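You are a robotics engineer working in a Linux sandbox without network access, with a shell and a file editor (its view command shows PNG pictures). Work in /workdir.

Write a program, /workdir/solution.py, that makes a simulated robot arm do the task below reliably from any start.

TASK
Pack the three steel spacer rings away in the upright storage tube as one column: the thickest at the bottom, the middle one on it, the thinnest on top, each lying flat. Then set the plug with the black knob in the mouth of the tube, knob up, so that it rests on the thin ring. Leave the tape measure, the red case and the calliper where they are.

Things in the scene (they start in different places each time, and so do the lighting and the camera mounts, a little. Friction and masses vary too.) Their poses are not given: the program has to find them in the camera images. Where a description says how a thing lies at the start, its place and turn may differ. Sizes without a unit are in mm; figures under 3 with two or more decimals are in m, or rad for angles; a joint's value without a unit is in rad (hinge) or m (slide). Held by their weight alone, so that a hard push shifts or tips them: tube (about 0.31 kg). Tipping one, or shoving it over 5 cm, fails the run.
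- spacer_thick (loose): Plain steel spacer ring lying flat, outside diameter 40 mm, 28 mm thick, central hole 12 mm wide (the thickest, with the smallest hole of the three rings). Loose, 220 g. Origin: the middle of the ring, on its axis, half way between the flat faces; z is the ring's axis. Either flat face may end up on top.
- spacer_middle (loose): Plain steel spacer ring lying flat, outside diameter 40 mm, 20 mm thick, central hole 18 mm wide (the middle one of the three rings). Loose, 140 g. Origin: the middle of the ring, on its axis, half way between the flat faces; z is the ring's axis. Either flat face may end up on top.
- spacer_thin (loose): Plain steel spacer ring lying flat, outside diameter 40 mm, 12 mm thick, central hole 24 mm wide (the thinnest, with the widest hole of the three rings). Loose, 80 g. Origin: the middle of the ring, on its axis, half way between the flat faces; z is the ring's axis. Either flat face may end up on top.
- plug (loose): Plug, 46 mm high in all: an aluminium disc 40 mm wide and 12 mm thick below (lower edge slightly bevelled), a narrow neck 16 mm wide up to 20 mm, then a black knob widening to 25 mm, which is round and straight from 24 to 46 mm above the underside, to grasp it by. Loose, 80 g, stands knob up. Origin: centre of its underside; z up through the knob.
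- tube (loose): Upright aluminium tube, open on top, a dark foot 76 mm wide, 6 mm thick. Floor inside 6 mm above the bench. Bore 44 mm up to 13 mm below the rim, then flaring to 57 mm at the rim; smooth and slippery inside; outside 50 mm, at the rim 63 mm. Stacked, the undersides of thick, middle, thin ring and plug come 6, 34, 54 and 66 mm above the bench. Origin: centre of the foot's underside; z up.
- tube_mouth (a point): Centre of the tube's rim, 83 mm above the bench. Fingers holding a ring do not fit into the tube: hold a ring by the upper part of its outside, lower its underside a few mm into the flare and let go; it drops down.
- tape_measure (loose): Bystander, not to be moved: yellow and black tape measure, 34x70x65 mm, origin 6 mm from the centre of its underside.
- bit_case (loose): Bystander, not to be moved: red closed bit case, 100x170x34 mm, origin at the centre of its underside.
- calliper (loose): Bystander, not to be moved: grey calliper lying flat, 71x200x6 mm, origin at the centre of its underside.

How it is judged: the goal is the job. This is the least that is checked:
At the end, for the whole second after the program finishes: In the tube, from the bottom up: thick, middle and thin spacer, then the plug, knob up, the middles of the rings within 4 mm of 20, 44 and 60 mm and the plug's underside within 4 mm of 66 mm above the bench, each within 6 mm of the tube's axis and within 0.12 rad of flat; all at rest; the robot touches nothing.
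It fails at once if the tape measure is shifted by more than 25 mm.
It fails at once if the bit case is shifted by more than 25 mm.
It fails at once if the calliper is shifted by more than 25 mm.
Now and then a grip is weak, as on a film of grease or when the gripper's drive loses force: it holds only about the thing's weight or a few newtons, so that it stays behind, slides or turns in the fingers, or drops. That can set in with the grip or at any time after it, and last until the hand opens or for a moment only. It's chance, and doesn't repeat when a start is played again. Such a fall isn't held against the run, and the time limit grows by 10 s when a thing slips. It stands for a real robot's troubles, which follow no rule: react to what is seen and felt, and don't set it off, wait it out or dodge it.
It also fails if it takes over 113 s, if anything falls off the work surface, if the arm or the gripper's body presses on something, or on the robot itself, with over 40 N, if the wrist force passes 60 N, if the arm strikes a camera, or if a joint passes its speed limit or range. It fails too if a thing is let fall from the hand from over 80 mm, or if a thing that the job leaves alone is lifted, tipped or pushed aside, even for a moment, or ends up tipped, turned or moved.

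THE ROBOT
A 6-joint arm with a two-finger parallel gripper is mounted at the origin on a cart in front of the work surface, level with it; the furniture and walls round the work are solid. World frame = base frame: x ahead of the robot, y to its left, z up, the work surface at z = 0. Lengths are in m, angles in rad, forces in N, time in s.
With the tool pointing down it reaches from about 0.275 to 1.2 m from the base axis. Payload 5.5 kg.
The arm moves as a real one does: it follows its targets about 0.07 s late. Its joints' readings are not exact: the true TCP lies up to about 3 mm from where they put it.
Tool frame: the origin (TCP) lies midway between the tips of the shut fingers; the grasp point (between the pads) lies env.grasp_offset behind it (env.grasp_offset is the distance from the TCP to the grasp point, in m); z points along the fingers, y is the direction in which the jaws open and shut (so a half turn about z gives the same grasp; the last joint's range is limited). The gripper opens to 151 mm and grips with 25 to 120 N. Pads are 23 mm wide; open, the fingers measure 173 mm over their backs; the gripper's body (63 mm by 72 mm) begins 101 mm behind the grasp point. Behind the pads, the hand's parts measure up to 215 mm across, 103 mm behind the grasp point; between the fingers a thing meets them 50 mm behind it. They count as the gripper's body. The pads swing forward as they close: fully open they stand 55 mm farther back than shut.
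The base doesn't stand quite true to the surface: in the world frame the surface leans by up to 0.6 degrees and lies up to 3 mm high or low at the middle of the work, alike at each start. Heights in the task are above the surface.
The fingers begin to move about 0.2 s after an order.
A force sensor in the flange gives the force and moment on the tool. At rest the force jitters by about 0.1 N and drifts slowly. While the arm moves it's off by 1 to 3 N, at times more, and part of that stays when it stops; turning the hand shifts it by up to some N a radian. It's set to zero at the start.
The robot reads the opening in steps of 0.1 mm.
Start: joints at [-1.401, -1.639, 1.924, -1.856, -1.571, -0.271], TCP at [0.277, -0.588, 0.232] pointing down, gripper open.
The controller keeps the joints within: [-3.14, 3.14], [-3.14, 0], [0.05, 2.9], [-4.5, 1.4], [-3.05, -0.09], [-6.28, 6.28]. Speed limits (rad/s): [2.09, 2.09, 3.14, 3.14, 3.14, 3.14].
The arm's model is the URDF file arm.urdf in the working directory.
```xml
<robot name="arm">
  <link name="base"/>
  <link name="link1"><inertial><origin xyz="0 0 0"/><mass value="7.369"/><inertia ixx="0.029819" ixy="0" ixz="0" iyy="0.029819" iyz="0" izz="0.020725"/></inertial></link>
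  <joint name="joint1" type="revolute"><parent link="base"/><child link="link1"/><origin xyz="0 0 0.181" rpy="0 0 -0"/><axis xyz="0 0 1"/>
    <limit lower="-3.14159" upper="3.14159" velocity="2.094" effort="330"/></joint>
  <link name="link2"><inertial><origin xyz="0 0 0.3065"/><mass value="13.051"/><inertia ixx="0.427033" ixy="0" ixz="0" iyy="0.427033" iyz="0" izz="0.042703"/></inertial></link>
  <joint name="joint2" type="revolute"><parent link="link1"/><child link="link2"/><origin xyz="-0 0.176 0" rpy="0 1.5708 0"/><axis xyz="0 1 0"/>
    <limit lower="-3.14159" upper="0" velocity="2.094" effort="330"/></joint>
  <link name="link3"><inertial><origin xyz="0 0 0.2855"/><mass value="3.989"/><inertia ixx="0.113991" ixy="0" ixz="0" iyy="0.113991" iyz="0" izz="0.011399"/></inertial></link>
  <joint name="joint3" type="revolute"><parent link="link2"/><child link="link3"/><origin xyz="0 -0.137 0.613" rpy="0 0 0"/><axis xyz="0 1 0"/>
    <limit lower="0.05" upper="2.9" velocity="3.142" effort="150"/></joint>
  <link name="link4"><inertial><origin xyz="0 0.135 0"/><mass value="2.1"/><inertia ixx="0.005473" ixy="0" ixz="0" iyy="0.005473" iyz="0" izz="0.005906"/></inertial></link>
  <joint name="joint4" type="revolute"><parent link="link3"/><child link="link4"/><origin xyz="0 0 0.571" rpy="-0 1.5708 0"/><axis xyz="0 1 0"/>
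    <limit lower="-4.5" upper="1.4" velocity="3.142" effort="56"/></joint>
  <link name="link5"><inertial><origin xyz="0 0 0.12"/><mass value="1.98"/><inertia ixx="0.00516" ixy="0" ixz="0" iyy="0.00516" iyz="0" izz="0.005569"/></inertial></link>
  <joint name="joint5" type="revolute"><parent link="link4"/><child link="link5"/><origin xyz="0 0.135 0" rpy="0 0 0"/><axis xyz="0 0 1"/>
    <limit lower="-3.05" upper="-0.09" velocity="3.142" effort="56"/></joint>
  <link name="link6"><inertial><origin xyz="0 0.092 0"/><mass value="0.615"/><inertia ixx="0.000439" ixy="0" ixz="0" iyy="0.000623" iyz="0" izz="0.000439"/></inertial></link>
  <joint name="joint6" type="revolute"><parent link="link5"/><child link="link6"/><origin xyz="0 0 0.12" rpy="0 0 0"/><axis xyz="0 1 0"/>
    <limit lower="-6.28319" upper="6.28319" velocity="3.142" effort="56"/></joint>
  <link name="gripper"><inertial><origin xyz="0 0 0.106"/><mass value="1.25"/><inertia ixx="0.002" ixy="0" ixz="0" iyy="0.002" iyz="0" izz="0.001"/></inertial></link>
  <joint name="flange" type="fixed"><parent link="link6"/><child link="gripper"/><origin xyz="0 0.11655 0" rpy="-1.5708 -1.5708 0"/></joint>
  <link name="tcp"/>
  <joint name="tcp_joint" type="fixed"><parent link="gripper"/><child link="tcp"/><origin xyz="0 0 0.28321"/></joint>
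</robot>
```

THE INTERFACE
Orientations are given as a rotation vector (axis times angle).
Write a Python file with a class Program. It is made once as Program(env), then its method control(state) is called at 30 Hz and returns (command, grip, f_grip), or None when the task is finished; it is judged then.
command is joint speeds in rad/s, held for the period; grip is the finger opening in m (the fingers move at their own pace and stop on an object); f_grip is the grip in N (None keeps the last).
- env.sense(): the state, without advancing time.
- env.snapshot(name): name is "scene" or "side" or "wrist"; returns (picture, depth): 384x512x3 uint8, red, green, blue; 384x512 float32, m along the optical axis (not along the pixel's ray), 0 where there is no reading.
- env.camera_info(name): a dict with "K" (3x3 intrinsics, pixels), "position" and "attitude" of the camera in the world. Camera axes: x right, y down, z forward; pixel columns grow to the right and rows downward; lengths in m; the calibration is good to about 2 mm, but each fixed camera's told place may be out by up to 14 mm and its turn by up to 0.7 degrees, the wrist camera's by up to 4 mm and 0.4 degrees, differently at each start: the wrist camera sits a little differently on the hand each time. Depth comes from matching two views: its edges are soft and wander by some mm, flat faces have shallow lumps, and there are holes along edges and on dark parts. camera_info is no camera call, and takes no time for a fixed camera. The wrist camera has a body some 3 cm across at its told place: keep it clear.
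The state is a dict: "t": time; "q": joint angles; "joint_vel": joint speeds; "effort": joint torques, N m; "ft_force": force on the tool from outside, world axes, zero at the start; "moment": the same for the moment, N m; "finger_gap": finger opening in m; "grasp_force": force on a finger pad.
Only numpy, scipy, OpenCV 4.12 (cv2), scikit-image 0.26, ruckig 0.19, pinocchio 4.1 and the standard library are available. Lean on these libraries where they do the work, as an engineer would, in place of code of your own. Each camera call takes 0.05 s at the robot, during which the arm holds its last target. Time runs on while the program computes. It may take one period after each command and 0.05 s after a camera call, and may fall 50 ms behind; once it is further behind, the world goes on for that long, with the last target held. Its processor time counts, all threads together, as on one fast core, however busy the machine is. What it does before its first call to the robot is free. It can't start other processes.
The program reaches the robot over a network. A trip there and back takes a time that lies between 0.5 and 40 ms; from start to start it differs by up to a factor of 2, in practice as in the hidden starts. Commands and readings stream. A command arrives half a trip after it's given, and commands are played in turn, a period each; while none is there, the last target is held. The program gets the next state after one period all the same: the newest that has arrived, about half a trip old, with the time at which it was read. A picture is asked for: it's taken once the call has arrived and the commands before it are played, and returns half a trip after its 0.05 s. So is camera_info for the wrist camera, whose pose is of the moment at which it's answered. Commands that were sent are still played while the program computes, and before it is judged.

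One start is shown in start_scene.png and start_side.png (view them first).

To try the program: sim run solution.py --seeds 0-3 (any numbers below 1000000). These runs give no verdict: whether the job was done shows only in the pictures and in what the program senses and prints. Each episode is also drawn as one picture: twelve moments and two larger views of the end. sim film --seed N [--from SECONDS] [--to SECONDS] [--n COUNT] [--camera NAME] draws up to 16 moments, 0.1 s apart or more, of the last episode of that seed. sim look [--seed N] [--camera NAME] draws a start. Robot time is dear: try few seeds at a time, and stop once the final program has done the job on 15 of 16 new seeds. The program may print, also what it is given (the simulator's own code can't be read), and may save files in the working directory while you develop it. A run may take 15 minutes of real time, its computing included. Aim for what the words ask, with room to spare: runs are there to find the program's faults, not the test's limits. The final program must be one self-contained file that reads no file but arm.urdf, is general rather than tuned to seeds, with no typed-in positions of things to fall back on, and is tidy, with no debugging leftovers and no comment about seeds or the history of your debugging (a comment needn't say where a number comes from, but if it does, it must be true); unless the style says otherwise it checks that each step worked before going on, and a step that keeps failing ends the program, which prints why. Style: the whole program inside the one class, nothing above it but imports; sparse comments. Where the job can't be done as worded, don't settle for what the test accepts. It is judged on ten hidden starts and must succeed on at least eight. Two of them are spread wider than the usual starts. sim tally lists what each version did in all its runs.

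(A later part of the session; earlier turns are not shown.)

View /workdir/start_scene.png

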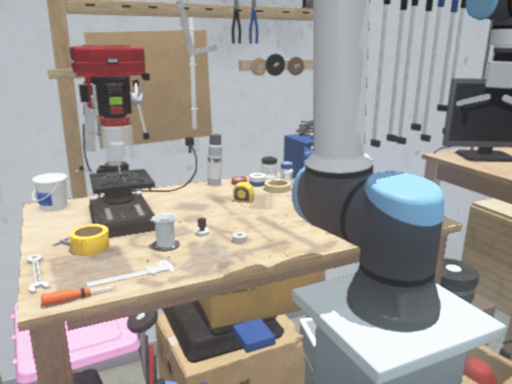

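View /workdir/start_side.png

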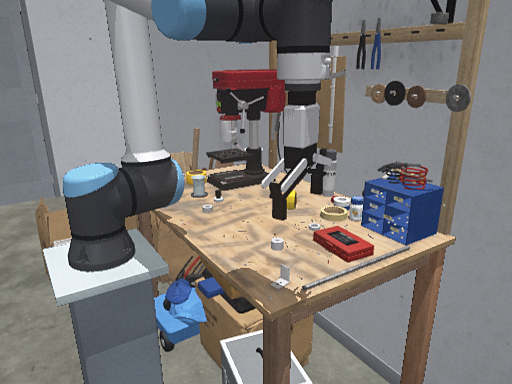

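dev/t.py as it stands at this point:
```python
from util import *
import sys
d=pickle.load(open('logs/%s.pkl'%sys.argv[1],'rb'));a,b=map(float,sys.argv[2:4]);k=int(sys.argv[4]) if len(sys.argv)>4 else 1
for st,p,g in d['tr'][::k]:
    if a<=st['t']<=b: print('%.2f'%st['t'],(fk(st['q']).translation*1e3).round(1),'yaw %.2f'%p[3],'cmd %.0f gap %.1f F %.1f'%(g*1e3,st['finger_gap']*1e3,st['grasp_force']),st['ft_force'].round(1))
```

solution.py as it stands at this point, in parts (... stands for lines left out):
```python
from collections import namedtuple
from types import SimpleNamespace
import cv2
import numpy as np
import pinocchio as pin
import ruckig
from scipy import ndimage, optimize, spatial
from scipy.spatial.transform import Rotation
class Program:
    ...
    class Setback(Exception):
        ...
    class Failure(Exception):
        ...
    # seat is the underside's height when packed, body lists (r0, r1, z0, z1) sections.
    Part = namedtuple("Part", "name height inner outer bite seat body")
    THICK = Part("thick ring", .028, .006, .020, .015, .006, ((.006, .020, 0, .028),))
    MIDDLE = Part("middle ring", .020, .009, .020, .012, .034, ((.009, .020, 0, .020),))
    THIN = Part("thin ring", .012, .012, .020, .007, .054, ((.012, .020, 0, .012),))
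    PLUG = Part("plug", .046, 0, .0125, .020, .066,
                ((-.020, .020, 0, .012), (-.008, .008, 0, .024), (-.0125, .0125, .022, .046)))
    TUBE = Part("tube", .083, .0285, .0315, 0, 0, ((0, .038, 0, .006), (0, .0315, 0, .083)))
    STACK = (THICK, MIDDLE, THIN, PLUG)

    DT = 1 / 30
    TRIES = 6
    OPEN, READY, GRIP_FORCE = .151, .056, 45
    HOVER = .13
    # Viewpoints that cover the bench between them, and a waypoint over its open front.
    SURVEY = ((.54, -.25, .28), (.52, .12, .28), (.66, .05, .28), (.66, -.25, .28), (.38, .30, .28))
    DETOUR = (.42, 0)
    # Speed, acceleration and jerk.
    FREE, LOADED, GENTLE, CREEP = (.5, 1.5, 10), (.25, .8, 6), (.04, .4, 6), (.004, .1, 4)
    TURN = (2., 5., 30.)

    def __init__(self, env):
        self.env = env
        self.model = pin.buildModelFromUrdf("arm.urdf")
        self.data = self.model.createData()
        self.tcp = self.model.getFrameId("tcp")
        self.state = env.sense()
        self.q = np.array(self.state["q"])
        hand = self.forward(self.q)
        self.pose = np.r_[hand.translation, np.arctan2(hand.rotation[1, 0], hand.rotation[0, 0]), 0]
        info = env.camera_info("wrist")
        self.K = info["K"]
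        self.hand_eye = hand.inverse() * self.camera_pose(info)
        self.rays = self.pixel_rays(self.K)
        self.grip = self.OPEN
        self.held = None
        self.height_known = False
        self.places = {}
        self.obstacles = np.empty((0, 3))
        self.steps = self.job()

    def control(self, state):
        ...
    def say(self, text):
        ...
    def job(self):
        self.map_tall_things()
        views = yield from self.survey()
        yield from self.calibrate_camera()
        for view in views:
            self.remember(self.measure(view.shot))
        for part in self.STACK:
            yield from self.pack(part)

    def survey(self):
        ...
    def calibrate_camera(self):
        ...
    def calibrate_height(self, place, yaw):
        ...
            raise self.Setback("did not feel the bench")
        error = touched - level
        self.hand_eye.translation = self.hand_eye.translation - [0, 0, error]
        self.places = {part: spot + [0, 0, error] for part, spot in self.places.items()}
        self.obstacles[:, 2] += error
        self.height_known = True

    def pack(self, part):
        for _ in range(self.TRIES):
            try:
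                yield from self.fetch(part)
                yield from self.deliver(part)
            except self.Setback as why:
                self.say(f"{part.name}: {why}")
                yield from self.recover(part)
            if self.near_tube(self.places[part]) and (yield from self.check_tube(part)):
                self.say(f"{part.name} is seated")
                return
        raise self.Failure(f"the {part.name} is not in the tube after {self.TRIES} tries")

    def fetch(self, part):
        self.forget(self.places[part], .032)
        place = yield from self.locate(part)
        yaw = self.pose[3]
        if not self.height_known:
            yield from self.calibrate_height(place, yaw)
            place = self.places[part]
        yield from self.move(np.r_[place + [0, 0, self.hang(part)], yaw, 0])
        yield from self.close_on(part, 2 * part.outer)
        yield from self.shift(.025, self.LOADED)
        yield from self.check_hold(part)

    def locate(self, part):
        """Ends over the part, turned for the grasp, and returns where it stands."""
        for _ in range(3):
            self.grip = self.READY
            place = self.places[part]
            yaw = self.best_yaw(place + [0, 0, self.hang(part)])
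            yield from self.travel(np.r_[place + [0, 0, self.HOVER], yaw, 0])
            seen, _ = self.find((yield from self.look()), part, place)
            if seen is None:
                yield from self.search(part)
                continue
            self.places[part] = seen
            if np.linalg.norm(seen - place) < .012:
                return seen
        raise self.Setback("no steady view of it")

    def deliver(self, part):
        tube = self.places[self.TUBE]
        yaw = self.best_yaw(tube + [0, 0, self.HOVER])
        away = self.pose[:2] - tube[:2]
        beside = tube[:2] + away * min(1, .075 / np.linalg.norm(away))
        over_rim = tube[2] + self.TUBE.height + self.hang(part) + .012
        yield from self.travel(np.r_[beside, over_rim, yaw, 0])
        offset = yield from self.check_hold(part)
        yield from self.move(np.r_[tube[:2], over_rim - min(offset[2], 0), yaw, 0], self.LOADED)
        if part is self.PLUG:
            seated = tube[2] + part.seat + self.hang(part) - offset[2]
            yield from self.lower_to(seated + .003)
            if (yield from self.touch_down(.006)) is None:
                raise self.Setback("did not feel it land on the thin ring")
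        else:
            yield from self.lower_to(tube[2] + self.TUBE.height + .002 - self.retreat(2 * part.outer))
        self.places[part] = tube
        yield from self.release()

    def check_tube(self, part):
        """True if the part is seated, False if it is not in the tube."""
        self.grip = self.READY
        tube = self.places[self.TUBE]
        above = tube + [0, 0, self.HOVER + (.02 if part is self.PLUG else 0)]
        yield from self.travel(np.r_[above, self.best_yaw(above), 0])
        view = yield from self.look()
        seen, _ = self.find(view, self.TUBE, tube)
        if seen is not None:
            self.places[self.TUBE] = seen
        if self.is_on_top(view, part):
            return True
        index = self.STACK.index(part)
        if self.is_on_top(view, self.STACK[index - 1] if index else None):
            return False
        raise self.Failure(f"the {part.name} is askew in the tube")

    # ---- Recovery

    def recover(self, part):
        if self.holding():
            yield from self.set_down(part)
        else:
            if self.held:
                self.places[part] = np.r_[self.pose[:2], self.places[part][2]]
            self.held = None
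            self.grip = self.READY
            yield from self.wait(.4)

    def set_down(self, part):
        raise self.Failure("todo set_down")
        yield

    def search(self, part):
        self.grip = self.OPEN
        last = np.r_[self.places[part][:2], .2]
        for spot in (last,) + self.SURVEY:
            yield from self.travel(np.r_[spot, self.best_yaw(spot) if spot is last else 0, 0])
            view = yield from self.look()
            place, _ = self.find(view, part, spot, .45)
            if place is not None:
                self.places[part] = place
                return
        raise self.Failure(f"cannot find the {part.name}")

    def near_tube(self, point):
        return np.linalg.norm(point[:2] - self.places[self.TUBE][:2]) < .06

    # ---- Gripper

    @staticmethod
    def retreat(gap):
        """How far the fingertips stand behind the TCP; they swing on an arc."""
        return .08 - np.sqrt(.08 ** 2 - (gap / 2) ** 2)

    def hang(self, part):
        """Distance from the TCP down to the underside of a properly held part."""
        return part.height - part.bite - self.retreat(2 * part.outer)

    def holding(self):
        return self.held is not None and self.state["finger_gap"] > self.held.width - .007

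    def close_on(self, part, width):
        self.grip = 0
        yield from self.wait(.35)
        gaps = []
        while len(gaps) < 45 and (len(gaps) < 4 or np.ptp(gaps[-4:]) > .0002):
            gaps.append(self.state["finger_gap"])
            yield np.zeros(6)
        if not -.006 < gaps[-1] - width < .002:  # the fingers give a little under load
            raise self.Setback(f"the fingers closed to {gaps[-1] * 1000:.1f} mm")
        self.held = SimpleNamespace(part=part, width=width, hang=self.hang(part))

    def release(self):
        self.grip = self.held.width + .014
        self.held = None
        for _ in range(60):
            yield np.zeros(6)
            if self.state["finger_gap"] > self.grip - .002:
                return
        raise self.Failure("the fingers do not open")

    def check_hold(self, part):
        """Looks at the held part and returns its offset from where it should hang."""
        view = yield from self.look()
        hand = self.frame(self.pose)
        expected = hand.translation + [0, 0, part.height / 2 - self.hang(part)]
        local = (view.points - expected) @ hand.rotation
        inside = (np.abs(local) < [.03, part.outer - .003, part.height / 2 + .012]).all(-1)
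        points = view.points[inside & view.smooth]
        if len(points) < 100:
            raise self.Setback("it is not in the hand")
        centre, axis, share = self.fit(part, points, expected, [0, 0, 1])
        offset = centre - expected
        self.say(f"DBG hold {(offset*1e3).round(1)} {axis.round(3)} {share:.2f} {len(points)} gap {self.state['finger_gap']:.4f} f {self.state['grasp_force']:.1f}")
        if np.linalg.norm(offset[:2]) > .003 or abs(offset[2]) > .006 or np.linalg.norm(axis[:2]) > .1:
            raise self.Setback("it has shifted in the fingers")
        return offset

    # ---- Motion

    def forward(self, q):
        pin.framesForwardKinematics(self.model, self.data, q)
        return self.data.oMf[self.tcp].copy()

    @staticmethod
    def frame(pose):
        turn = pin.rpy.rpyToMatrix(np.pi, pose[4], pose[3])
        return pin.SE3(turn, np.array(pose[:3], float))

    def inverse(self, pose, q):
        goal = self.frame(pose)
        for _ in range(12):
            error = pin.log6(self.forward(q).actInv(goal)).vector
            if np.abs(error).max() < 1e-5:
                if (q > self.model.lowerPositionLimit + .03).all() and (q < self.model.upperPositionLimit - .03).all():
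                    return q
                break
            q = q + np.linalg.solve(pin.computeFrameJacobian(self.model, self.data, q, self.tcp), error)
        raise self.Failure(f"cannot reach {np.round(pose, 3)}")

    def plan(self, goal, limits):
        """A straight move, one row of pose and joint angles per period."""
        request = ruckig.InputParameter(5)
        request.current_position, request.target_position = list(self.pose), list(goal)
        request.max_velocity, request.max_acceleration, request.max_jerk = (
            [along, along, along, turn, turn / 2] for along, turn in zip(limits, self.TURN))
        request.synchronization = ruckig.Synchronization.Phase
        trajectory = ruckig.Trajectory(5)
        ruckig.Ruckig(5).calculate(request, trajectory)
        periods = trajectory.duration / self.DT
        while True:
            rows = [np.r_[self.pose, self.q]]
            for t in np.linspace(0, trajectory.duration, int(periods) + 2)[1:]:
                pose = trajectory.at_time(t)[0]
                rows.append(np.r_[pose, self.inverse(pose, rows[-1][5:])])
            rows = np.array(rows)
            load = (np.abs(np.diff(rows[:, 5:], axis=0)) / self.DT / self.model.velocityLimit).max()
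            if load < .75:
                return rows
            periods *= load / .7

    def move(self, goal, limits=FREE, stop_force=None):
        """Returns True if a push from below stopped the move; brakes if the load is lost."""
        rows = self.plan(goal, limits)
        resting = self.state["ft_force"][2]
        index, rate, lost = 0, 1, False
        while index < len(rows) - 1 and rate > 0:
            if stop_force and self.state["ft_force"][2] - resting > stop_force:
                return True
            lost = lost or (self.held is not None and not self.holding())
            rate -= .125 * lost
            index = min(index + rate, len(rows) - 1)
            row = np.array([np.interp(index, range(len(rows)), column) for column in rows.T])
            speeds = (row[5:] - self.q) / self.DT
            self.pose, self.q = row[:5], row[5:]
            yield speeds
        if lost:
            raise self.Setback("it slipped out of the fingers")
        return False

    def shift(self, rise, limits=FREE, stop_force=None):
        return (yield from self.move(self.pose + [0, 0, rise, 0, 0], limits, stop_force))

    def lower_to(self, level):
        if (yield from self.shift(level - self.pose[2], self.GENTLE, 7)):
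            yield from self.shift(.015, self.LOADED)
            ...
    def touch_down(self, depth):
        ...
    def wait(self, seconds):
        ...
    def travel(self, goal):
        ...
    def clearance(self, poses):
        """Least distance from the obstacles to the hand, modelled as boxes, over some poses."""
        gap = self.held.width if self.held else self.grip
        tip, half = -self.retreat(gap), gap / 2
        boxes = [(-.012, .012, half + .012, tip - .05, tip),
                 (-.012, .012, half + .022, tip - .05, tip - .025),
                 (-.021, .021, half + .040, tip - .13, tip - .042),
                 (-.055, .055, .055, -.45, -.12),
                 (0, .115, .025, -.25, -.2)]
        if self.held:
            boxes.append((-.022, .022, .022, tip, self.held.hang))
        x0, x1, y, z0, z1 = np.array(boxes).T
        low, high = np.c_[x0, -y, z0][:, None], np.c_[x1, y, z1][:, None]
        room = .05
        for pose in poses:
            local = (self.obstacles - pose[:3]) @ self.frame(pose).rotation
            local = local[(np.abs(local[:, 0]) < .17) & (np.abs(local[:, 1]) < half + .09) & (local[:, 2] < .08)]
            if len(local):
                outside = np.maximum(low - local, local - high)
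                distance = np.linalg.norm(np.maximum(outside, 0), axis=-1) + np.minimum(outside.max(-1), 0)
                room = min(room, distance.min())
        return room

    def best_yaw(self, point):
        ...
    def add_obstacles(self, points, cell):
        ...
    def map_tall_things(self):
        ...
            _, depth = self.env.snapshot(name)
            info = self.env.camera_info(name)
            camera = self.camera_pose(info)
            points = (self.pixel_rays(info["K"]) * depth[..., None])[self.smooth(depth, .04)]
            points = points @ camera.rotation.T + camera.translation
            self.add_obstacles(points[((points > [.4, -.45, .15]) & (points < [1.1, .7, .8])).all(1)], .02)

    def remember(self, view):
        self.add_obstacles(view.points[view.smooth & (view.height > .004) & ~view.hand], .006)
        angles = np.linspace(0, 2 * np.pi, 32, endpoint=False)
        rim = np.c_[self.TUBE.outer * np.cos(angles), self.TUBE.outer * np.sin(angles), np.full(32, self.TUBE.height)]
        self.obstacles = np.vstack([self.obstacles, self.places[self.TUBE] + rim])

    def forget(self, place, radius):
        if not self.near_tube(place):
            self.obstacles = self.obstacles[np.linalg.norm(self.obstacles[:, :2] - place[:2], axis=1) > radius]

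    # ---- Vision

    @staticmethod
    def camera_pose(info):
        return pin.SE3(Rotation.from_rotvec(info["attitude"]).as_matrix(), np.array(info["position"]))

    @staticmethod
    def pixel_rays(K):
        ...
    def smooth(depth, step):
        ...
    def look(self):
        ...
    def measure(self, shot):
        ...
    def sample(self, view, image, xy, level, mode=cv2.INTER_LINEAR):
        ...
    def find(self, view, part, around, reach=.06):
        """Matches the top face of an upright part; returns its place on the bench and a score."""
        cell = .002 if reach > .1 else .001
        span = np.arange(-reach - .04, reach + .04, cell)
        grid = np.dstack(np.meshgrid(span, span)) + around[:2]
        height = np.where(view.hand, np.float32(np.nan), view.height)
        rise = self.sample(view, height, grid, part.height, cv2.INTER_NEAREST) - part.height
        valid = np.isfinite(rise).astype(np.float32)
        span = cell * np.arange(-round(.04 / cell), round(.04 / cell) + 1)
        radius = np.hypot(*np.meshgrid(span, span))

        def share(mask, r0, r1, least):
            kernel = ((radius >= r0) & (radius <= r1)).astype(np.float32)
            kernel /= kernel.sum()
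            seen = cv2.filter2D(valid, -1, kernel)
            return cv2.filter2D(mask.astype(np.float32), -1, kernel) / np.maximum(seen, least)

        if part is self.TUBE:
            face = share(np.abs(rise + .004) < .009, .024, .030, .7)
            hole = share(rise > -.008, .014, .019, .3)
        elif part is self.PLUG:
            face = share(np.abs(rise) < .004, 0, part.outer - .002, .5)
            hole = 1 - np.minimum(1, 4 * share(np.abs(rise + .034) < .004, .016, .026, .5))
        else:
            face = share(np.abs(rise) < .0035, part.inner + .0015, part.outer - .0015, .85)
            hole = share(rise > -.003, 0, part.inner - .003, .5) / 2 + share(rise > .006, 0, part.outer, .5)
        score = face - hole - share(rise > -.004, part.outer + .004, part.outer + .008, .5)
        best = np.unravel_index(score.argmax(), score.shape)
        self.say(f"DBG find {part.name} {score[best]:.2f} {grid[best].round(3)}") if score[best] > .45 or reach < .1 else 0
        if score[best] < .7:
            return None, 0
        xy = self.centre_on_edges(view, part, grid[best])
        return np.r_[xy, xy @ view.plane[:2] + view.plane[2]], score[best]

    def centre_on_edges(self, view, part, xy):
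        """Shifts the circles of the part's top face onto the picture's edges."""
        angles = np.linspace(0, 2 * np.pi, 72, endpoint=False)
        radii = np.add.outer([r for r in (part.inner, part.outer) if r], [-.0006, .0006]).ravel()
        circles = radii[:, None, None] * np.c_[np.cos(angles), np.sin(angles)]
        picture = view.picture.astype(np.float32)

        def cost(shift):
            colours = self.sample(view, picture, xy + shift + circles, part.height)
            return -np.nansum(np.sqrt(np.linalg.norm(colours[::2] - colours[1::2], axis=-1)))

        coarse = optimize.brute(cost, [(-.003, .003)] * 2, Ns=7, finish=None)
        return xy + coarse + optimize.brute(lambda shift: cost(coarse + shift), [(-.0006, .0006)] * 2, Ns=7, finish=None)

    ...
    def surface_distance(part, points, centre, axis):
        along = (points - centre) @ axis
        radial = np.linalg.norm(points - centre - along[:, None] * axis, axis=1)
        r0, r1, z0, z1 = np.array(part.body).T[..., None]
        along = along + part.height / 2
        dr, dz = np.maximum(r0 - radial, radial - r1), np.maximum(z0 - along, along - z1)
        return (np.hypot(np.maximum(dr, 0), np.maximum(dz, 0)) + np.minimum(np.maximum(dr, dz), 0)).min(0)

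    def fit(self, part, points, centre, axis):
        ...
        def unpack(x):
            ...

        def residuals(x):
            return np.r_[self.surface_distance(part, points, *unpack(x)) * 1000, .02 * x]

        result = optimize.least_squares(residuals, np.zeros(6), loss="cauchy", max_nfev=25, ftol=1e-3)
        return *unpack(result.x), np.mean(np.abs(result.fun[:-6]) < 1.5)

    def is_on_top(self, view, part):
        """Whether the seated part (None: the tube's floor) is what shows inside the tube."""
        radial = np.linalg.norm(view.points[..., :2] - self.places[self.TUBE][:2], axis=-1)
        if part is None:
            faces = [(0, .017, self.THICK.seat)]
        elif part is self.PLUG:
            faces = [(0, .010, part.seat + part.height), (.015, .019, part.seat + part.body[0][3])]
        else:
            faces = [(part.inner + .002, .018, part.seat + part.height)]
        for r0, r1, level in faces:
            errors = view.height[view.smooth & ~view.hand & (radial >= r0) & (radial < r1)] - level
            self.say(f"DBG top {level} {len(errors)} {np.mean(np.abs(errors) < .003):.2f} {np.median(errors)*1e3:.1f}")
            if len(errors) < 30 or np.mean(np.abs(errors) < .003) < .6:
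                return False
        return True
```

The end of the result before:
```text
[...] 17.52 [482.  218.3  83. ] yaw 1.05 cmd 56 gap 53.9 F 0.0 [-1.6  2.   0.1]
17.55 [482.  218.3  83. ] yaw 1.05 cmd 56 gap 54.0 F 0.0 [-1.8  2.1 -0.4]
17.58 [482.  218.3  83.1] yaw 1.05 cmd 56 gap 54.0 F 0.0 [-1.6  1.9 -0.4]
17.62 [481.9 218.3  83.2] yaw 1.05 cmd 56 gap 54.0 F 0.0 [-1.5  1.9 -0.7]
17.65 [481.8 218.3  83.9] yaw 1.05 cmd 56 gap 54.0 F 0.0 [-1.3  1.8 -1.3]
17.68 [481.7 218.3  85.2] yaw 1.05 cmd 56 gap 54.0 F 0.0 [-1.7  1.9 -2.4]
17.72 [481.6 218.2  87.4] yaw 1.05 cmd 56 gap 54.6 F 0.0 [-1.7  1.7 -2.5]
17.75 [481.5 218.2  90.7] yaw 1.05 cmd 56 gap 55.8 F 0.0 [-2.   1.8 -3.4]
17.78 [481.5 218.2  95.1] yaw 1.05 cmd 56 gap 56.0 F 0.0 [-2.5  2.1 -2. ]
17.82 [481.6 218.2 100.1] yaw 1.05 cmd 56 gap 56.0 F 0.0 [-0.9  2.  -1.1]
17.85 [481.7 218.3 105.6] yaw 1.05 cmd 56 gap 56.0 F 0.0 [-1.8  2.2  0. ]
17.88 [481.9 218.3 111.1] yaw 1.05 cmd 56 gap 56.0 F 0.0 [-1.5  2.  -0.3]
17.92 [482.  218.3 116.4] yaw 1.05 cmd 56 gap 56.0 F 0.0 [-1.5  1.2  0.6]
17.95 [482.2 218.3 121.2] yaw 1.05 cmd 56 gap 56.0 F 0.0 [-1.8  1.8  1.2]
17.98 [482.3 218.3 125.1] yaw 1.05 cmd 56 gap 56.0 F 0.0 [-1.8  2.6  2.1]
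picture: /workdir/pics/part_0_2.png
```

```bash
cd /workdir; sim film --seed 2 --from 17.3 --to 18.1 --n 9 --camera wrist; cd dev; python3 t.py 21887827 30.3 31.4 1
```

View /workdir/pics/part_0_2.png

```text
picture: /workdir/pics/part_1_2.png
30.32 [651.8  89.3   4. ] yaw 1.31 cmd 0 gap 36.4 F 46.0 [-3.1  8.   6.9]
30.35 [651.8  89.3   4. ] yaw 1.31 cmd 0 gap 36.4 F 46.1 [-3.   8.   7.4]
30.38 [651.8  89.3   4. ] yaw 1.31 cmd 0 gap 36.4 F 46.1 [-3.   8.   7.4]
30.42 [651.8  89.3   4. ] yaw 1.31 cmd 0 gap 36.4 F 46.1 [-3.   8.1  7.2]
30.45 [651.8  89.3   4. ] yaw 1.31 cmd 0 gap 36.4 F 46.1 [-1.9  8.   4.9]
30.48 [651.8  89.3   4. ] yaw 1.31 cmd 0 gap 36.4 F 46.1 [-2.1  8.1  5.3]
30.52 [651.7  89.3   3.9] yaw 1.31 cmd 0 gap 38.4 F 15.3 [-2.7  7.7 -0.7]
30.55 [651.3  89.4   3.9] yaw 1.31 cmd 0 gap 39.2 F 4.7 [-2.8  8.  -0.6]
30.58 [651.1  89.4   4.2] yaw 1.31 cmd 0 gap 39.3 F 3.0 [-2.2  7.9 -0.9]
30.62 [651.   89.4   5.1] yaw 1.31 cmd 0 gap 39.4 F 2.1 [-2.2  7.5 -1. ]
30.65 [650.9  89.4   6.7] yaw 1.31 cmd 0 gap 39.4 F 1.9 [-2.4  8.2 -0.9]
30.68 [650.9  89.4   8.8] yaw 1.31 cmd 0 gap 39.4 F 1.3 [-2.   8.3 -1.2]
30.72 [650.9  89.4  11.5] yaw 1.31 cmd 0 gap 38.7 F 0.0 [-2.4  8.4 -0.6]
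30.75 [651.   89.4  14.5] yaw 1.31 cmd 0 gap 31.3 F 0.0 [-3.   8.  -0.7]
30.78 [651.   89.4  17.6] yaw 1.31 cmd 0 gap 22.8 F 0.0 [-3.   7.5  0.5]
30.82 [651.2  89.4  20.6] yaw 1.31 cmd 0 gap 14.2 F 0.0 [-2.   6.9  0.6]
30.85 [651.3  89.4  23.1] yaw 1.31 cmd 0 gap 5.6 F 0.0 [-2.4  7.6  0.9]
30.88 [651.4  89.4  25. ] yaw 1.31 cmd 0 gap 0.6 F 0.0 [-2.2  7.7  1.1]
30.92 [651.5  89.4  26.4] yaw 1.31 cmd 0 gap 0.1 F 0.0 [-1.5  7.4  0.2]
30.95 [651.5  89.4  27.2] yaw 1.31 cmd 0 gap 0.0 F 0.0 [-1.9  7.6 -0. ]
30.98 [651.4  89.4  27.7] yaw 1.31 cmd 0 gap 0.0 F 0.0 [-1.8  7.4  0.1]
31.02 [651.4  89.4  27.9] yaw 1.31 cmd 0 gap 0.0 F 0.0 [-2.1  7.6 -0.2]
31.05 [651.4  89.4  28. ] yaw 1.31 cmd 56 gap 0.0 F 0.0 [-2.2  7.7 -0.5]
31.08 [651.3  89.4  28. ] yaw 1.31 cmd 56 gap 0.0 F 0.0 [-2.   7.9 -0.5]
31.12 [651.3  89.4  28. ] yaw 1.31 cmd 56 gap 0.0 F 0.0 [-2.1  7.7 -0.5]
31.15 [651.2  89.4  28. ] yaw 1.31 cmd 56 gap 0.0 F 0.0 [-2.2  8.  -0.5]
31.18 [651.2  89.4  27.9] yaw 1.31 cmd 56 gap 0.0 F 0.0 [-2.   7.8 -0.4]
31.22 [651.2  89.4  27.9] yaw 1.31 cmd 56 gap 0.0 F 0.0 [-2.1  7.8 -0.2]
31.25 [651.2  89.4  27.9] yaw 1.31 cmd 56 gap 1.5 F 0.0 [-2.   7.9 -0.4]
31.28 [651.2  89.4  27.9] yaw 1.31 cmd 56 gap 6.4 F 0.0 [-2.2  7.5 -0.3]
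31.32 [651.2  89.4  27.9] yaw 1.31 cmd 56 gap 11.6 F 0.0 [-2.   7.9 -0.2]
31.35 [651.2  89.4  27.9] yaw 1.31 cmd 56 gap 17.0 F 0.0 [-2.1  7.8 -0.2]
31.38 [651.2  89.4  27.9] yaw 1.31 cmd 56 gap 22.4 F 0.0 [-2.   7.4 -0.3]
```

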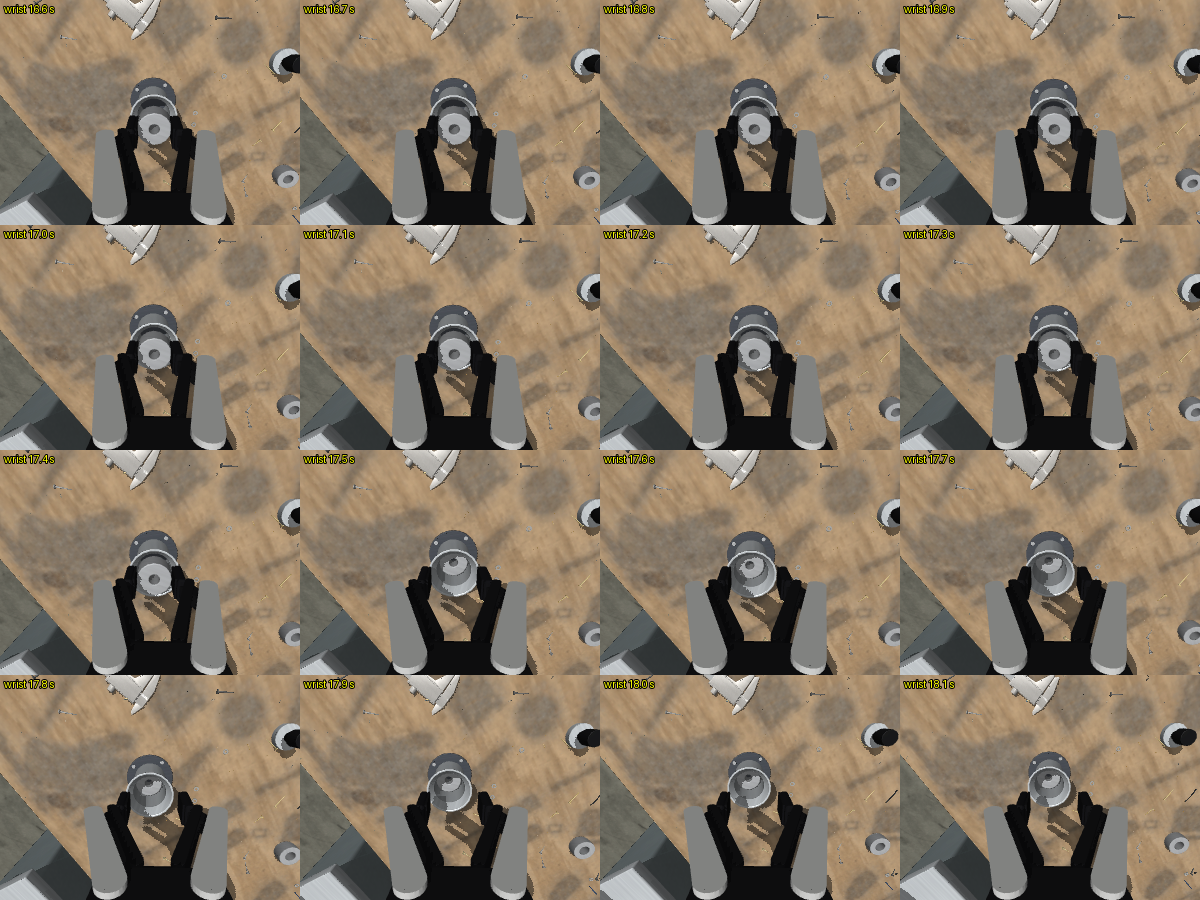

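```bash
cd /workdir; python3 - <<'E'
s=open('solution.py').read()
def between(a,b,new):
    global s
    i=s.index(a);j=s.index(b,i);s=s[:i]+new+s[j:]
def rep(a,b):
    global s
    assert s.count(a)==1,a
    s=s.replace(a,b)
rep(".151, .056, 45",".151, .056, 40")
rep("    HOVER = .13\n","    HOVER = .13\n    MAX_TILT = 1.22\n")
rep("""((.54, -.25, .28), (.52, .12, .28), (.66, .05, .28), (.66, -.25, .28), (.38, .30, .28))""",
"""((.54, -.25, .28), (.52, .12, .28), (.40, .28, .28), (.68, .05, .28), (.68, -.25, .28), (.40, -.15, .28))""")
rep("(0, .038, 0, .006), (0, .0315, 0, .083)","(0, .038, 0, .006), (.022, .025, 0, .072), (.0245, .0315, .072, .083)")
rep("        self.obstacles = np.empty((0, 3))\n","""        # The robot's own column is the first obstacle.
        self.obstacles = np.vstack([self.circle(.19, z, 80) for z in np.arange(.1, .4, .03)])
""")
between("        for view in views:\n            self.remember","        for part in self.STACK:","""        for view in views:
            view = self.measure(view.shot)
            self.add_obstacles(view.points[view.smooth & ~view.hand & (view.height > .004)], .006)
        self.forget(self.TUBE, .045)
""")
between("    def pack(self","    # ---- Gripper",'''    def pack(self, part):
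        self.forget(part, .028)
        for _ in range(self.TRIES):
            try:
                if self.near_tube(self.places[part]) and (yield from self.check_tube(part)):
                    break
                yield from self.fetch(part)
                yield from self.deliver(part)
                if (yield from self.check_tube(part)):
                    break
            except self.Setback as why:
                self.say(f"{part.name}: {why}")
                yield from self.empty_hand(part)
        else:
            raise self.Failure(f"the {part.name} is not in the tube after {self.TRIES} tries")
        self.say(f"{part.name} is seated")

    def fetch(self, part):
        yield from self.locate(part)
        if not self.height_known:
            yield from self.calibrate_height(self.places[part], self.pose[3])
        grasp = np.r_[self.places[part] + [0, 0, self.hang(part)], self.pose[3], 0]
        if self.clearance([grasp]) < -.002:
            raise self.Setback("no room for the fingers")
        yield from self.move(grasp)
        yield from self.close_on(part, 2 * part.outer, self.places[part] + [0, 0, part.height / 2], [0, 0, 1])
        yield from self.shift(.025, self.LOADED)
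        yield from self.check_hold(part)

    def locate(self, part):
        """Ends over the upright part, turned for the grasp, with its place freshly measured."""
        for _ in range(5):
            self.grip = self.READY
            place = self.places[part]
            yaw = self.best_yaw(place + [0, 0, self.hang(part)])
            yield from self.travel(np.r_[place + [0, 0, self.HOVER], yaw, 0])
            view = yield from self.look()
            seen, _ = self.find(view, part, place)
            if seen is not None:
                self.places[part] = seen
                if np.linalg.norm(seen - place) < .008:
                    return
                continue
            stray = self.find_stray(view, part)
            if stray is None:
                yield from self.search(part)
            elif np.linalg.norm(stray[0][:2] - place[:2]) > .02:
                self.places[part] = np.r_[stray[0][:2], place[2]]
            else:
                yield from self.stand_up(part, *stray)
        raise self.Setback("no steady view of it")

    def deliver(self, part):
        tube = self.places[self.TUBE]
        rim = tube[2] + self.TUBE.height
        yaw = self.best_yaw(tube + [0, 0, self.HOVER])
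        away = self.pose[:2] - tube[:2]
        beside = tube[:2] + away * min(1, .075 / np.linalg.norm(away))
        yield from self.travel(np.r_[beside, rim + self.hang(part) + .012, yaw, 0])
        offset = yield from self.check_hold(part)
        # From here on it is safer to carry on than to stop over the rim.
        self.held.wary = False
        yield from self.move(np.r_[tube[:2] - offset[:2], self.pose[2:]], self.LOADED)
        if part is self.PLUG:
            offset = yield from self.check_hold(part)
            yield from self.lower_to(tube[2] + part.seat + self.hang(part) - offset[2] + .003)
            yield from self.touch_down(.006)
        else:
            yield from self.lower_to(rim + .002 - self.retreat(2 * part.outer))
        yield from self.release()

    def check_tube(self, part):
        """True if the part is seated, False if it is not in the tube."""
        self.grip = self.READY
        tube = self.places[self.TUBE]
        above = tube + [0, 0, self.HOVER + (.02 if part is self.PLUG else 0)]
        yield from self.travel(np.r_[above, self.best_yaw(above), 0])
        index = self.STACK.index(part)
        for _ in range(3):
            view = yield from self.look()
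            seen, _ = self.find(view, self.TUBE, tube)
            if seen is not None:
                self.places[self.TUBE] = seen
            if self.is_on_top(view, part):
                return True
            if self.is_on_top(view, self.STACK[index - 1] if index else None):
                return False
        yield from self.unjam(view, part)
        raise self.Setback("it lay askew in the tube")

    def near_tube(self, point):
        return np.linalg.norm(point[:2] - self.places[self.TUBE][:2]) < .055

    # ---- Recovery

    def empty_hand(self, part):
        try:
            if self.holding():
                yield from self.set_down(part, 0)
        except self.Setback as why:
            self.say(f"{part.name}: {why}")
        if self.held:
            self.places[part] = np.r_[self.pose[:2], self.places[part][2]]
        self.held = None
        self.grip = self.READY
        yield from self.wait(.4)

    def set_down(self, part, tilt):
        """Puts the held part on a free patch of bench, leaning the hand to the open right side if asked."""
        self.held.wary = False
        yaw = np.pi / 2 if tilt else self.pose[3]
        bench = self.places[part][2]
        grid = np.mgrid[.34:.62:.02, -.26:.27:.02].reshape(2, -1).T
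        spots = np.vstack([self.pose[:2], grid[np.linalg.norm(grid - self.pose[:2], axis=1).argsort()]])
        free = spatial.KDTree(self.all_obstacles()[:, :2]).query(spots)[0] > (.07 if tilt else .034)
        level = bench + self.reach_down(tilt)
        spot = next((xy for xy in spots[free] if self.clearance([np.r_[xy, level + .004, yaw, -tilt]]) > .008), None)
        if spot is None:
            raise self.Failure(f"no room to put the {part.name} down")
        yield from self.travel(np.r_[spot, self.pose[2], yaw, 0])
        high = np.r_[spot, self.HOVER, yaw, 0]
        if tilt:
            yield from self.move(high, self.LOADED)
            yield from self.move(high - [0, 0, 0, 0, tilt], self.LOADED)
        else:
            yield from self.measure_hold(part)
        level = bench + self.reach_down(tilt)
        yield from self.shift(min(level + .005 - self.pose[2], 0), self.LOADED)
        yield from self.touch_down(.009)
        yield from self.release(.024 if tilt else .014)
        if tilt:
            yield from self.wait(.3)
            yield from self.shift(high[2] - self.pose[2])
            yield from self.move(high)

    def reach_down(self, tilt):
        """How far the held part or the pads reach below the TCP with the hand tilted."""
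        down = -self.frame([0, 0, 0, 0, -tilt]).rotation[2]
        along = self.held.axis @ down
        part = self.held.part
        corners = [(z - part.height / 2) * along + r * np.sqrt(max(1 - along ** 2, 0))
                   for _, r, *ends in part.body for z in ends]
        return max(self.held.centre @ down + max(corners), .012 * np.sin(tilt))

    def search(self, part):
        self.grip = self.OPEN
        last = np.r_[self.places[part][:2], .2]
        for spot, yaw in [(last, self.best_yaw(last))] + [(spot, 0) for spot in self.SURVEY]:
            yield from self.travel(np.r_[spot, yaw, 0])
            view = yield from self.look()
            place, _ = self.find(view, part, spot, .45)
            if place is None and (stray := self.find_stray(view, part)):
                place = self.on_bench(view, stray[0])
            if place is not None:
                self.places[part] = place
                return
        raise self.Failure(f"cannot find the {part.name}")

    def stand_up(self, part, centre, axis):
        """Picks up a part that leans or lies on its side and puts it down upright."""
        if part is not self.PLUG and axis[2] < 0:
            axis = -axis
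        lean, heading = np.arccos(axis[2]), np.arctan2(axis[1], axis[0])
        self.say(f"{part.name} leans by {np.degrees(lean):.0f} degrees")
        point, width = centre, 2 * part.outer
        if part is self.PLUG:
            point, width = (centre + .012 * axis, width) if lean < 2.3 else (centre - .017 * axis, .04)
        # Options are (yaw, grasp point, width, tilt to put it down with), the best first.
        if lean < .5:
            options = [(self.best_yaw(point - [0, 0, .008]), point, width, 0)]
        else:
            options = [(heading, point, width, min(lean, self.MAX_TILT))]
            if part is not self.PLUG and lean > 1.35:
                options.append((heading + np.pi, point, width, self.MAX_TILT))
            if abs(lean - np.pi / 2) < .5:
                options += [(heading + turn, centre, part.height, 0) for turn in (np.pi / 2, -np.pi / 2)]
        floor = self.places[part][2] + (self.TUBE.height + .002 if self.is_inside(centre) else .004)
        for yaw, point, width, tilt in options:
            self.grip = width + .014
            tips = max(point[2] - .008, floor)
            grasp = np.r_[point[:2], tips - self.retreat(width), (yaw + np.pi) % (2 * np.pi) - np.pi, 0]
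            if tips < point[2] + (.014 if width == part.height else 0) and self.clearance([grasp]) > 0:
                break
        else:
            return False
        yield from self.travel(np.r_[grasp[:2], self.pose[2], grasp[3:]])
        yield from self.shift(grasp[2] + .015 - self.pose[2])
        yield from self.lower_to(grasp[2])
        yield from self.close_on(part, width, centre, axis)
        yield from self.shift(.04, self.LOADED)
        yield from self.set_down(part, tilt)
        return True

    def unjam(self, view, part):
        """Lifts out a part that lies askew in the tube, or else presses on its high side."""
        tube = self.places[self.TUBE]
        index = self.STACK.index(part)
        radial = np.linalg.norm(view.points[..., :2] - tube[:2], axis=-1)
        bore = np.interp(view.height, [.070, .083, .086, .087], [.020, .026, .026, .04])
        points = view.points[view.smooth & ~view.hand & (radial < bore) & (view.height > part.seat + .003)]
        if len(points) < 60:
            raise self.Failure(f"cannot make out what is in the tube above {index} rings")
        centre, axis, share = self.fit_any_way(part, points)
        self.say(f"DBG unjam {((centre-tube)*1e3).round(1)} {axis.round(2)} {share:.2f}")
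        if share > .6 and (yield from self.stand_up(part, centre, axis)):
            return
        top = points[points[:, 2] > np.percentile(points[:, 2], 95)].mean(0)
        heading = np.arctan2(*(top - tube)[1::-1])
        spot = tube[:2] + .005 * np.array([np.cos(heading), np.sin(heading)])
        self.grip = 0
        yaw = self.pose[3] + (heading - self.pose[3] + np.pi / 4) % (np.pi / 2) - np.pi / 4
        yield from self.move(np.r_[spot, self.pose[2], yaw, 0])
        yield from self.wait(.4)
        yield from self.shift(top[2] + .006 - self.pose[2], self.LOADED)
        deepest = tube[2] + max(part.seat + part.height + .003, .06)
        yield from self.shift(min(deepest - self.pose[2], 0), self.PRESS, 8)
        yield from self.shift(tube[2] + self.HOVER - self.pose[2], self.LOADED)

    def is_inside(self, point):
        return np.linalg.norm(point[:2] - self.places[self.TUBE][:2]) < self.TUBE.inner

''')
rep("    TURN = (2.","    PRESS = (.008, .1, 4)\n    TURN = (2.")
between("    def close_on(","    # ---- Motion",'''    def grip_trouble(self):
        if self.held and not self.holding():
            return "it slipped out of the fingers"
        if self.held and self.held.wary and self.state["grasp_force"] < self.GRIP_FORCE / 4:
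            return "the grip is weak"
        return None

    def close_on(self, part, width, centre, axis):
        self.grip = max(width - .012, 0)
        yield from self.wait(.35)
        gaps = []
        while len(gaps) < 45 and (len(gaps) < 4 or np.ptp(gaps[-4:]) > .0002):
            gaps.append(self.state["finger_gap"])
            yield np.zeros(6)
        if not -.006 < gaps[-1] - width < .003:  # the fingers give a little under load
            raise self.Setback(f"the fingers closed to {gaps[-1] * 1000:.1f} mm")
        hand = self.frame(self.pose)
        self.held = SimpleNamespace(part=part, width=width, wary=True,
                                    centre=hand.actInv(centre), axis=hand.rotation.T @ axis)

    def release(self, slack=.014):
        part = self.held.part
        self.places[part] = np.r_[self.frame(self.pose).act(self.held.centre)[:2], self.places[part][2]]
        self.grip = self.held.width + slack
        self.held = None
        for _ in range(60):
            yield np.zeros(6)
            if self.state["finger_gap"] > self.grip - .002:
                return
        raise self.Failure("the fingers do not open")

    def measure_hold(self, part):
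        """Looks at the held part and updates its pose in the hand."""
        view = yield from self.look()
        hand = self.frame(self.pose)
        local = (view.points[view.smooth] - hand.translation) @ hand.rotation
        between_pads = np.abs(local[:, 1]) < np.where(local[:, 2] > .004, .02, self.held.width / 2 - .003)
        near = (np.abs(local - self.held.centre) < [.028, .028, part.height / 2 + .012]).all(1)
        points = local[between_pads & near]
        if len(points) < 100:
            raise self.Setback("it is not to be seen in the hand")
        centre, axis, share = self.fit(part, points, self.held.centre, self.held.axis)
        if share < .8:
            centre, axis, share = self.fit_any_way(part, points)
        self.say(f"DBG hold {(centre*1e3).round(1)} {axis.round(3)} {share:.2f} {len(points)} gap {self.state['finger_gap']:.4f} f {self.state['grasp_force']:.1f}")
        self.held.centre, self.held.axis = centre * [1, 0, 1], axis  # the jaws centre it along y

    def check_hold(self, part):
        """Returns the held part's offset, in world axes, from where it should hang."""
        yield from self.measure_hold(part)
        offset = self.held.centre - [0, 0, self.hang(part) - part.height / 2]
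        if np.abs(offset).max() > .004 or np.linalg.norm(self.held.axis[:2]) > .08:
            raise self.Setback("it has shifted in the fingers")
        return self.frame(self.pose).rotation @ offset

''')
rep("index, rate, lost = 0, 1, False","index, rate, trouble = 0, 1, None")
rep("""            lost = lost or (self.held is not None and not self.holding())
            rate -= .125 * lost
""","""            trouble = trouble or self.grip_trouble()
            if trouble:
                rate -= .125
""")
rep("""        if lost:
            raise self.Setback("it slipped out of the fingers")""","""        if trouble:
            raise self.Setback(trouble)""")
rep("brakes if the load is lost","brakes if the grip fails")
rep("tip, self.held.hang))","tip, self.reach_down(0)))")
rep("""        room = .05
""","""        room, obstacles = .05, self.all_obstacles()
""")
rep("local = (self.obstacles - pose[:3])","local = (obstacles - pose[:3])")
between("    def remember(","    # ---- Vision",'''    def all_obstacles(self):
        """The mapped points, and the tube where it stands now."""
        sections = ((.038, .006), (.025, .02), (.025, .04), (.025, .06), (.0315, .083))
        return np.vstack([self.obstacles] + [self.places[self.TUBE] + self.circle(r, z, 36) for r, z in sections])

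    def forget(self, part, radius):
        distance = np.linalg.norm(self.obstacles[:, :2] - self.places[part][:2], axis=1)
        self.obstacles = self.obstacles[(distance > radius) | (self.obstacles[:, 2] > part.height + .015)]

    @staticmethod
    def circle(radius, z, count):
        angles = np.linspace(0, 2 * np.pi, count, endpoint=False)
        return np.c_[radius * np.cos(angles), radius * np.sin(angles), np.full(count, z)]

''')
rep("""        xy = self.centre_on_edges(view, part, grid[best])
        return np.r_[xy, xy @ view.plane[:2] + view.plane[2]], score[best]
""","""        return self.on_bench(view, self.centre_on_edges(view, part, grid[best])), score[best]

    @staticmethod
    def on_bench(view, point):
        return np.r_[point[:2], point[:2] @ view.plane[:2] + view.plane[2]]

    def find_stray(self, view, part):
        \"\"\"Centre and axis of the part, lying any way, among the things that are not on the map.\"\"\"
        new = view.smooth & ~view.hand & (view.height > .004) & (view.height < .1)
        new &= ((view.points[..., :2] > [.25, -.5]) & (view.points[..., :2] < [.85, .6])).all(-1)
        points = view.points[new]
        tube = self.places[self.TUBE] + [0, 0, self.TUBE.height / 2]
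        new[new] = ((spatial.KDTree(self.obstacles).query(points, distance_upper_bound=.01)[0] > .006)
                    & (self.surface_distance(self.TUBE, points, tube, np.array([0, 0, 1])) > .003)
                    & (np.linalg.norm(points[:, :2] - tube[:2], axis=1) > .026))
        labels = ndimage.label(ndimage.binary_dilation(new, iterations=3))[0] * new
        sizes = np.bincount(labels.ravel())
        for label in 1 + np.argsort(-sizes[1:])[:6]:
            points = view.points[labels == label]
            area = np.sum((view.shot[1][labels == label] / self.K[0, 0]) ** 2)
            if area > 2.5e-4 and .025 < np.ptp(points, axis=0).max() < .075:
                centre, axis, share = self.fit_any_way(part, points)
                self.say(f"DBG stray {(centre*1e3).round(1)} {axis.round(2)} {share:.2f} {area*1e6:.0f}")
                if share > .8:
                    return centre, axis
        return None
""")
rep("""        angles = np.linspace(0, 2 * np.pi, 72, endpoint=False)
        radii =""","""        radii =""")
rep("np.c_[np.cos(angles), np.sin(angles)]\n        picture","self.circle(1, 0, 72)[:, :2]\n        picture")
rep("    def is_on_top(",'''    def fit_any_way(self, part, points):
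        axes = np.vstack([[0, 0, 1], [0, 0, -1], self.circle(.707, .707, 4), self.circle(1, 0, 8)])
        start = points.mean(0) - [0, 0, .006] * np.sign(points[:, 2].mean())
        fits = [self.fit(part, points, start, axis) for axis in axes]
        return min(fits, key=lambda fit: np.log1p((self.surface_distance(part, points, *fit[:2]) / .001) ** 2).sum())

    def is_on_top(''')
rep("        start = points.mean(0) - [0, 0, .006] * np.sign(points[:, 2].mean())\n        fits = [self.fit(part, points, start, axis) for axis in axes]","        fits = [self.fit(part, points, points.mean(0) - [0, 0, .006], axis) for axis in axes]")
# in-hand fit in world axes
between("        local = (view.points[view.smooth] - hand","    def check_hold",'''        points = view.points[view.smooth]
        local = (points - hand.translation) @ hand.rotation
        between_pads = np.abs(local[:, 1]) < np.where(local[:, 2] > .004, .02, self.held.width / 2 - .003)
        near = (np.abs(local - self.held.centre) < [.028, .028, part.height / 2 + .012]).all(1)
        points = points[between_pads & near]
        if len(points) < 100:
            raise self.Setback("it is not to be seen in the hand")
        centre, axis, share = self.fit(part, points, hand.act(self.held.centre), hand.rotation @ self.held.axis)
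        if share < .8:
            centre, axis, share = self.fit_any_way(part, points)
        self.say(f"DBG hold {(hand.actInv(centre)*1e3).round(1)} {(hand.rotation.T@axis).round(3)} {share:.2f} {len(points)} gap {self.state['finger_gap']:.4f} f {self.state['grasp_force']:.1f}")
        self.held.centre = hand.actInv(centre) * [1, 0, 1]  # the jaws centre it along y
        self.held.axis = hand.rotation.T @ axis

''')
rep("""            else:
                yield from self.stand_up(part, *stray)
""","""            elif not (yield from self.stand_up(part, *stray)):
                raise self.Failure(f"the {part.name} lies where the fingers cannot get at it")
""")
rep("""        index = self.STACK.index(part)
        radial = np.linalg""","""        radial = np.linalg""")
rep('''f"cannot make out what is in the tube above {index} rings"''','''"cannot make out what is in the tube"''')
open('solution.py','w').write(s)
E
cat > dev/side.txt <<'E'

_Q=Program
class Program(_Q):
    """Test rig: lays each part on its side before packing it."""
    def pack(s,part):
        s.forget(part,.028)
        yield from s.fetch(part)
        yield from s.set_down(part,1.22)
        s.say('TEST laid down '+part.name)
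        yield from super().pack(part)
E
cat solution.py dev/wrap.txt dev/side.txt > dev/run_side.py; sim run dev/run_side.py --seeds 2 | grep -vE 'DBG top .* (0.9.|1.00) '
```

```text
seed 2: ran (14.55 s, 0.57 s of it while the program computed)
  peaks (forces smoothed over 0.04 s; joint_speed as a share of its limit): {'wrist_N': 15.72, 'joint_speed': 0.7}
  printed:
    [  1.5 s] DBG find thick ring 0.94 [0.51  0.024]
    [  1.5 s] DBG find middle ring 0.92 [ 0.622 -0.038]
    [  1.5 s] DBG find thin ring 0.98 [ 0.354 -0.284]
    [  3.2 s] DBG find thick ring 0.93 [0.51  0.024]
    [  3.2 s] DBG find middle ring 0.97 [ 0.622 -0.036]
    [  3.2 s] DBG find plug 0.98 [0.684 0.17 ]
    [  3.2 s] DBG find tube 0.86 [0.48  0.214]
    [  7.6 s] DBG find tube 0.92 [0.481 0.22 ]
    [  7.6 s] DBG find tube 0.95 [0.483 0.217]
    [  9.3 s] DBG find thick ring 0.99 [0.512 0.027]
    Traceback (most recent call last):
      File "/workdir/dev/run_side.py", line 778, in control
        try: r=super().control(st)
               ~~~~~~~~~~~~~~~^^^^
      File "/workdir/dev/run_side.py", line 73, in control
        return next(self.steps), self.grip, self.GRIP_FORCE
               ~~~~^^^^^^^^^^^^
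      File "/workdir/dev/run_side.py", line 94, in job
        yield from self.pack(part)
      File "/workdir/dev/run_side.py", line 792, in pack
        yield from s.fetch(part)
      File "/workdir/dev/run_side.py", line 172, in fetch
        yield from self.shift(.025, self.LOADED)
      File "/workdir/dev/run_side.py", line 501, in shift
        return (yield from self.move(self.pose + [0, 0, rise, 0, 0], limits, stop_force))
                ^^^^^^^^^^^^^^^^^^^^^^^^^^^^^^^^^^^^^^^^^^^^^^^^^^^^^^^^^^^^^^^^^^^^^^^^
      File "/workdir/dev/run_side.py", line 497, in move
        raise self.Setback(trouble)
    program.Program.Setback: the grip is weak
    
    dev/logs/21939722.pkl hand_eye [  96.8   -4.2 -223.1] {'thick ring': [511.2, 27.8, 0.9], 'middle ring': [622.2, -37.0, 1.7], 'thin ring': [352.0, -285.8, 2.8], 'plug': [684.2, 167.6, -0.1], 'tube': [482.0, 218.3, 0.7]}
seed 2 drawn, picture: /workdir/pics/film_11_2.png
1 run
```

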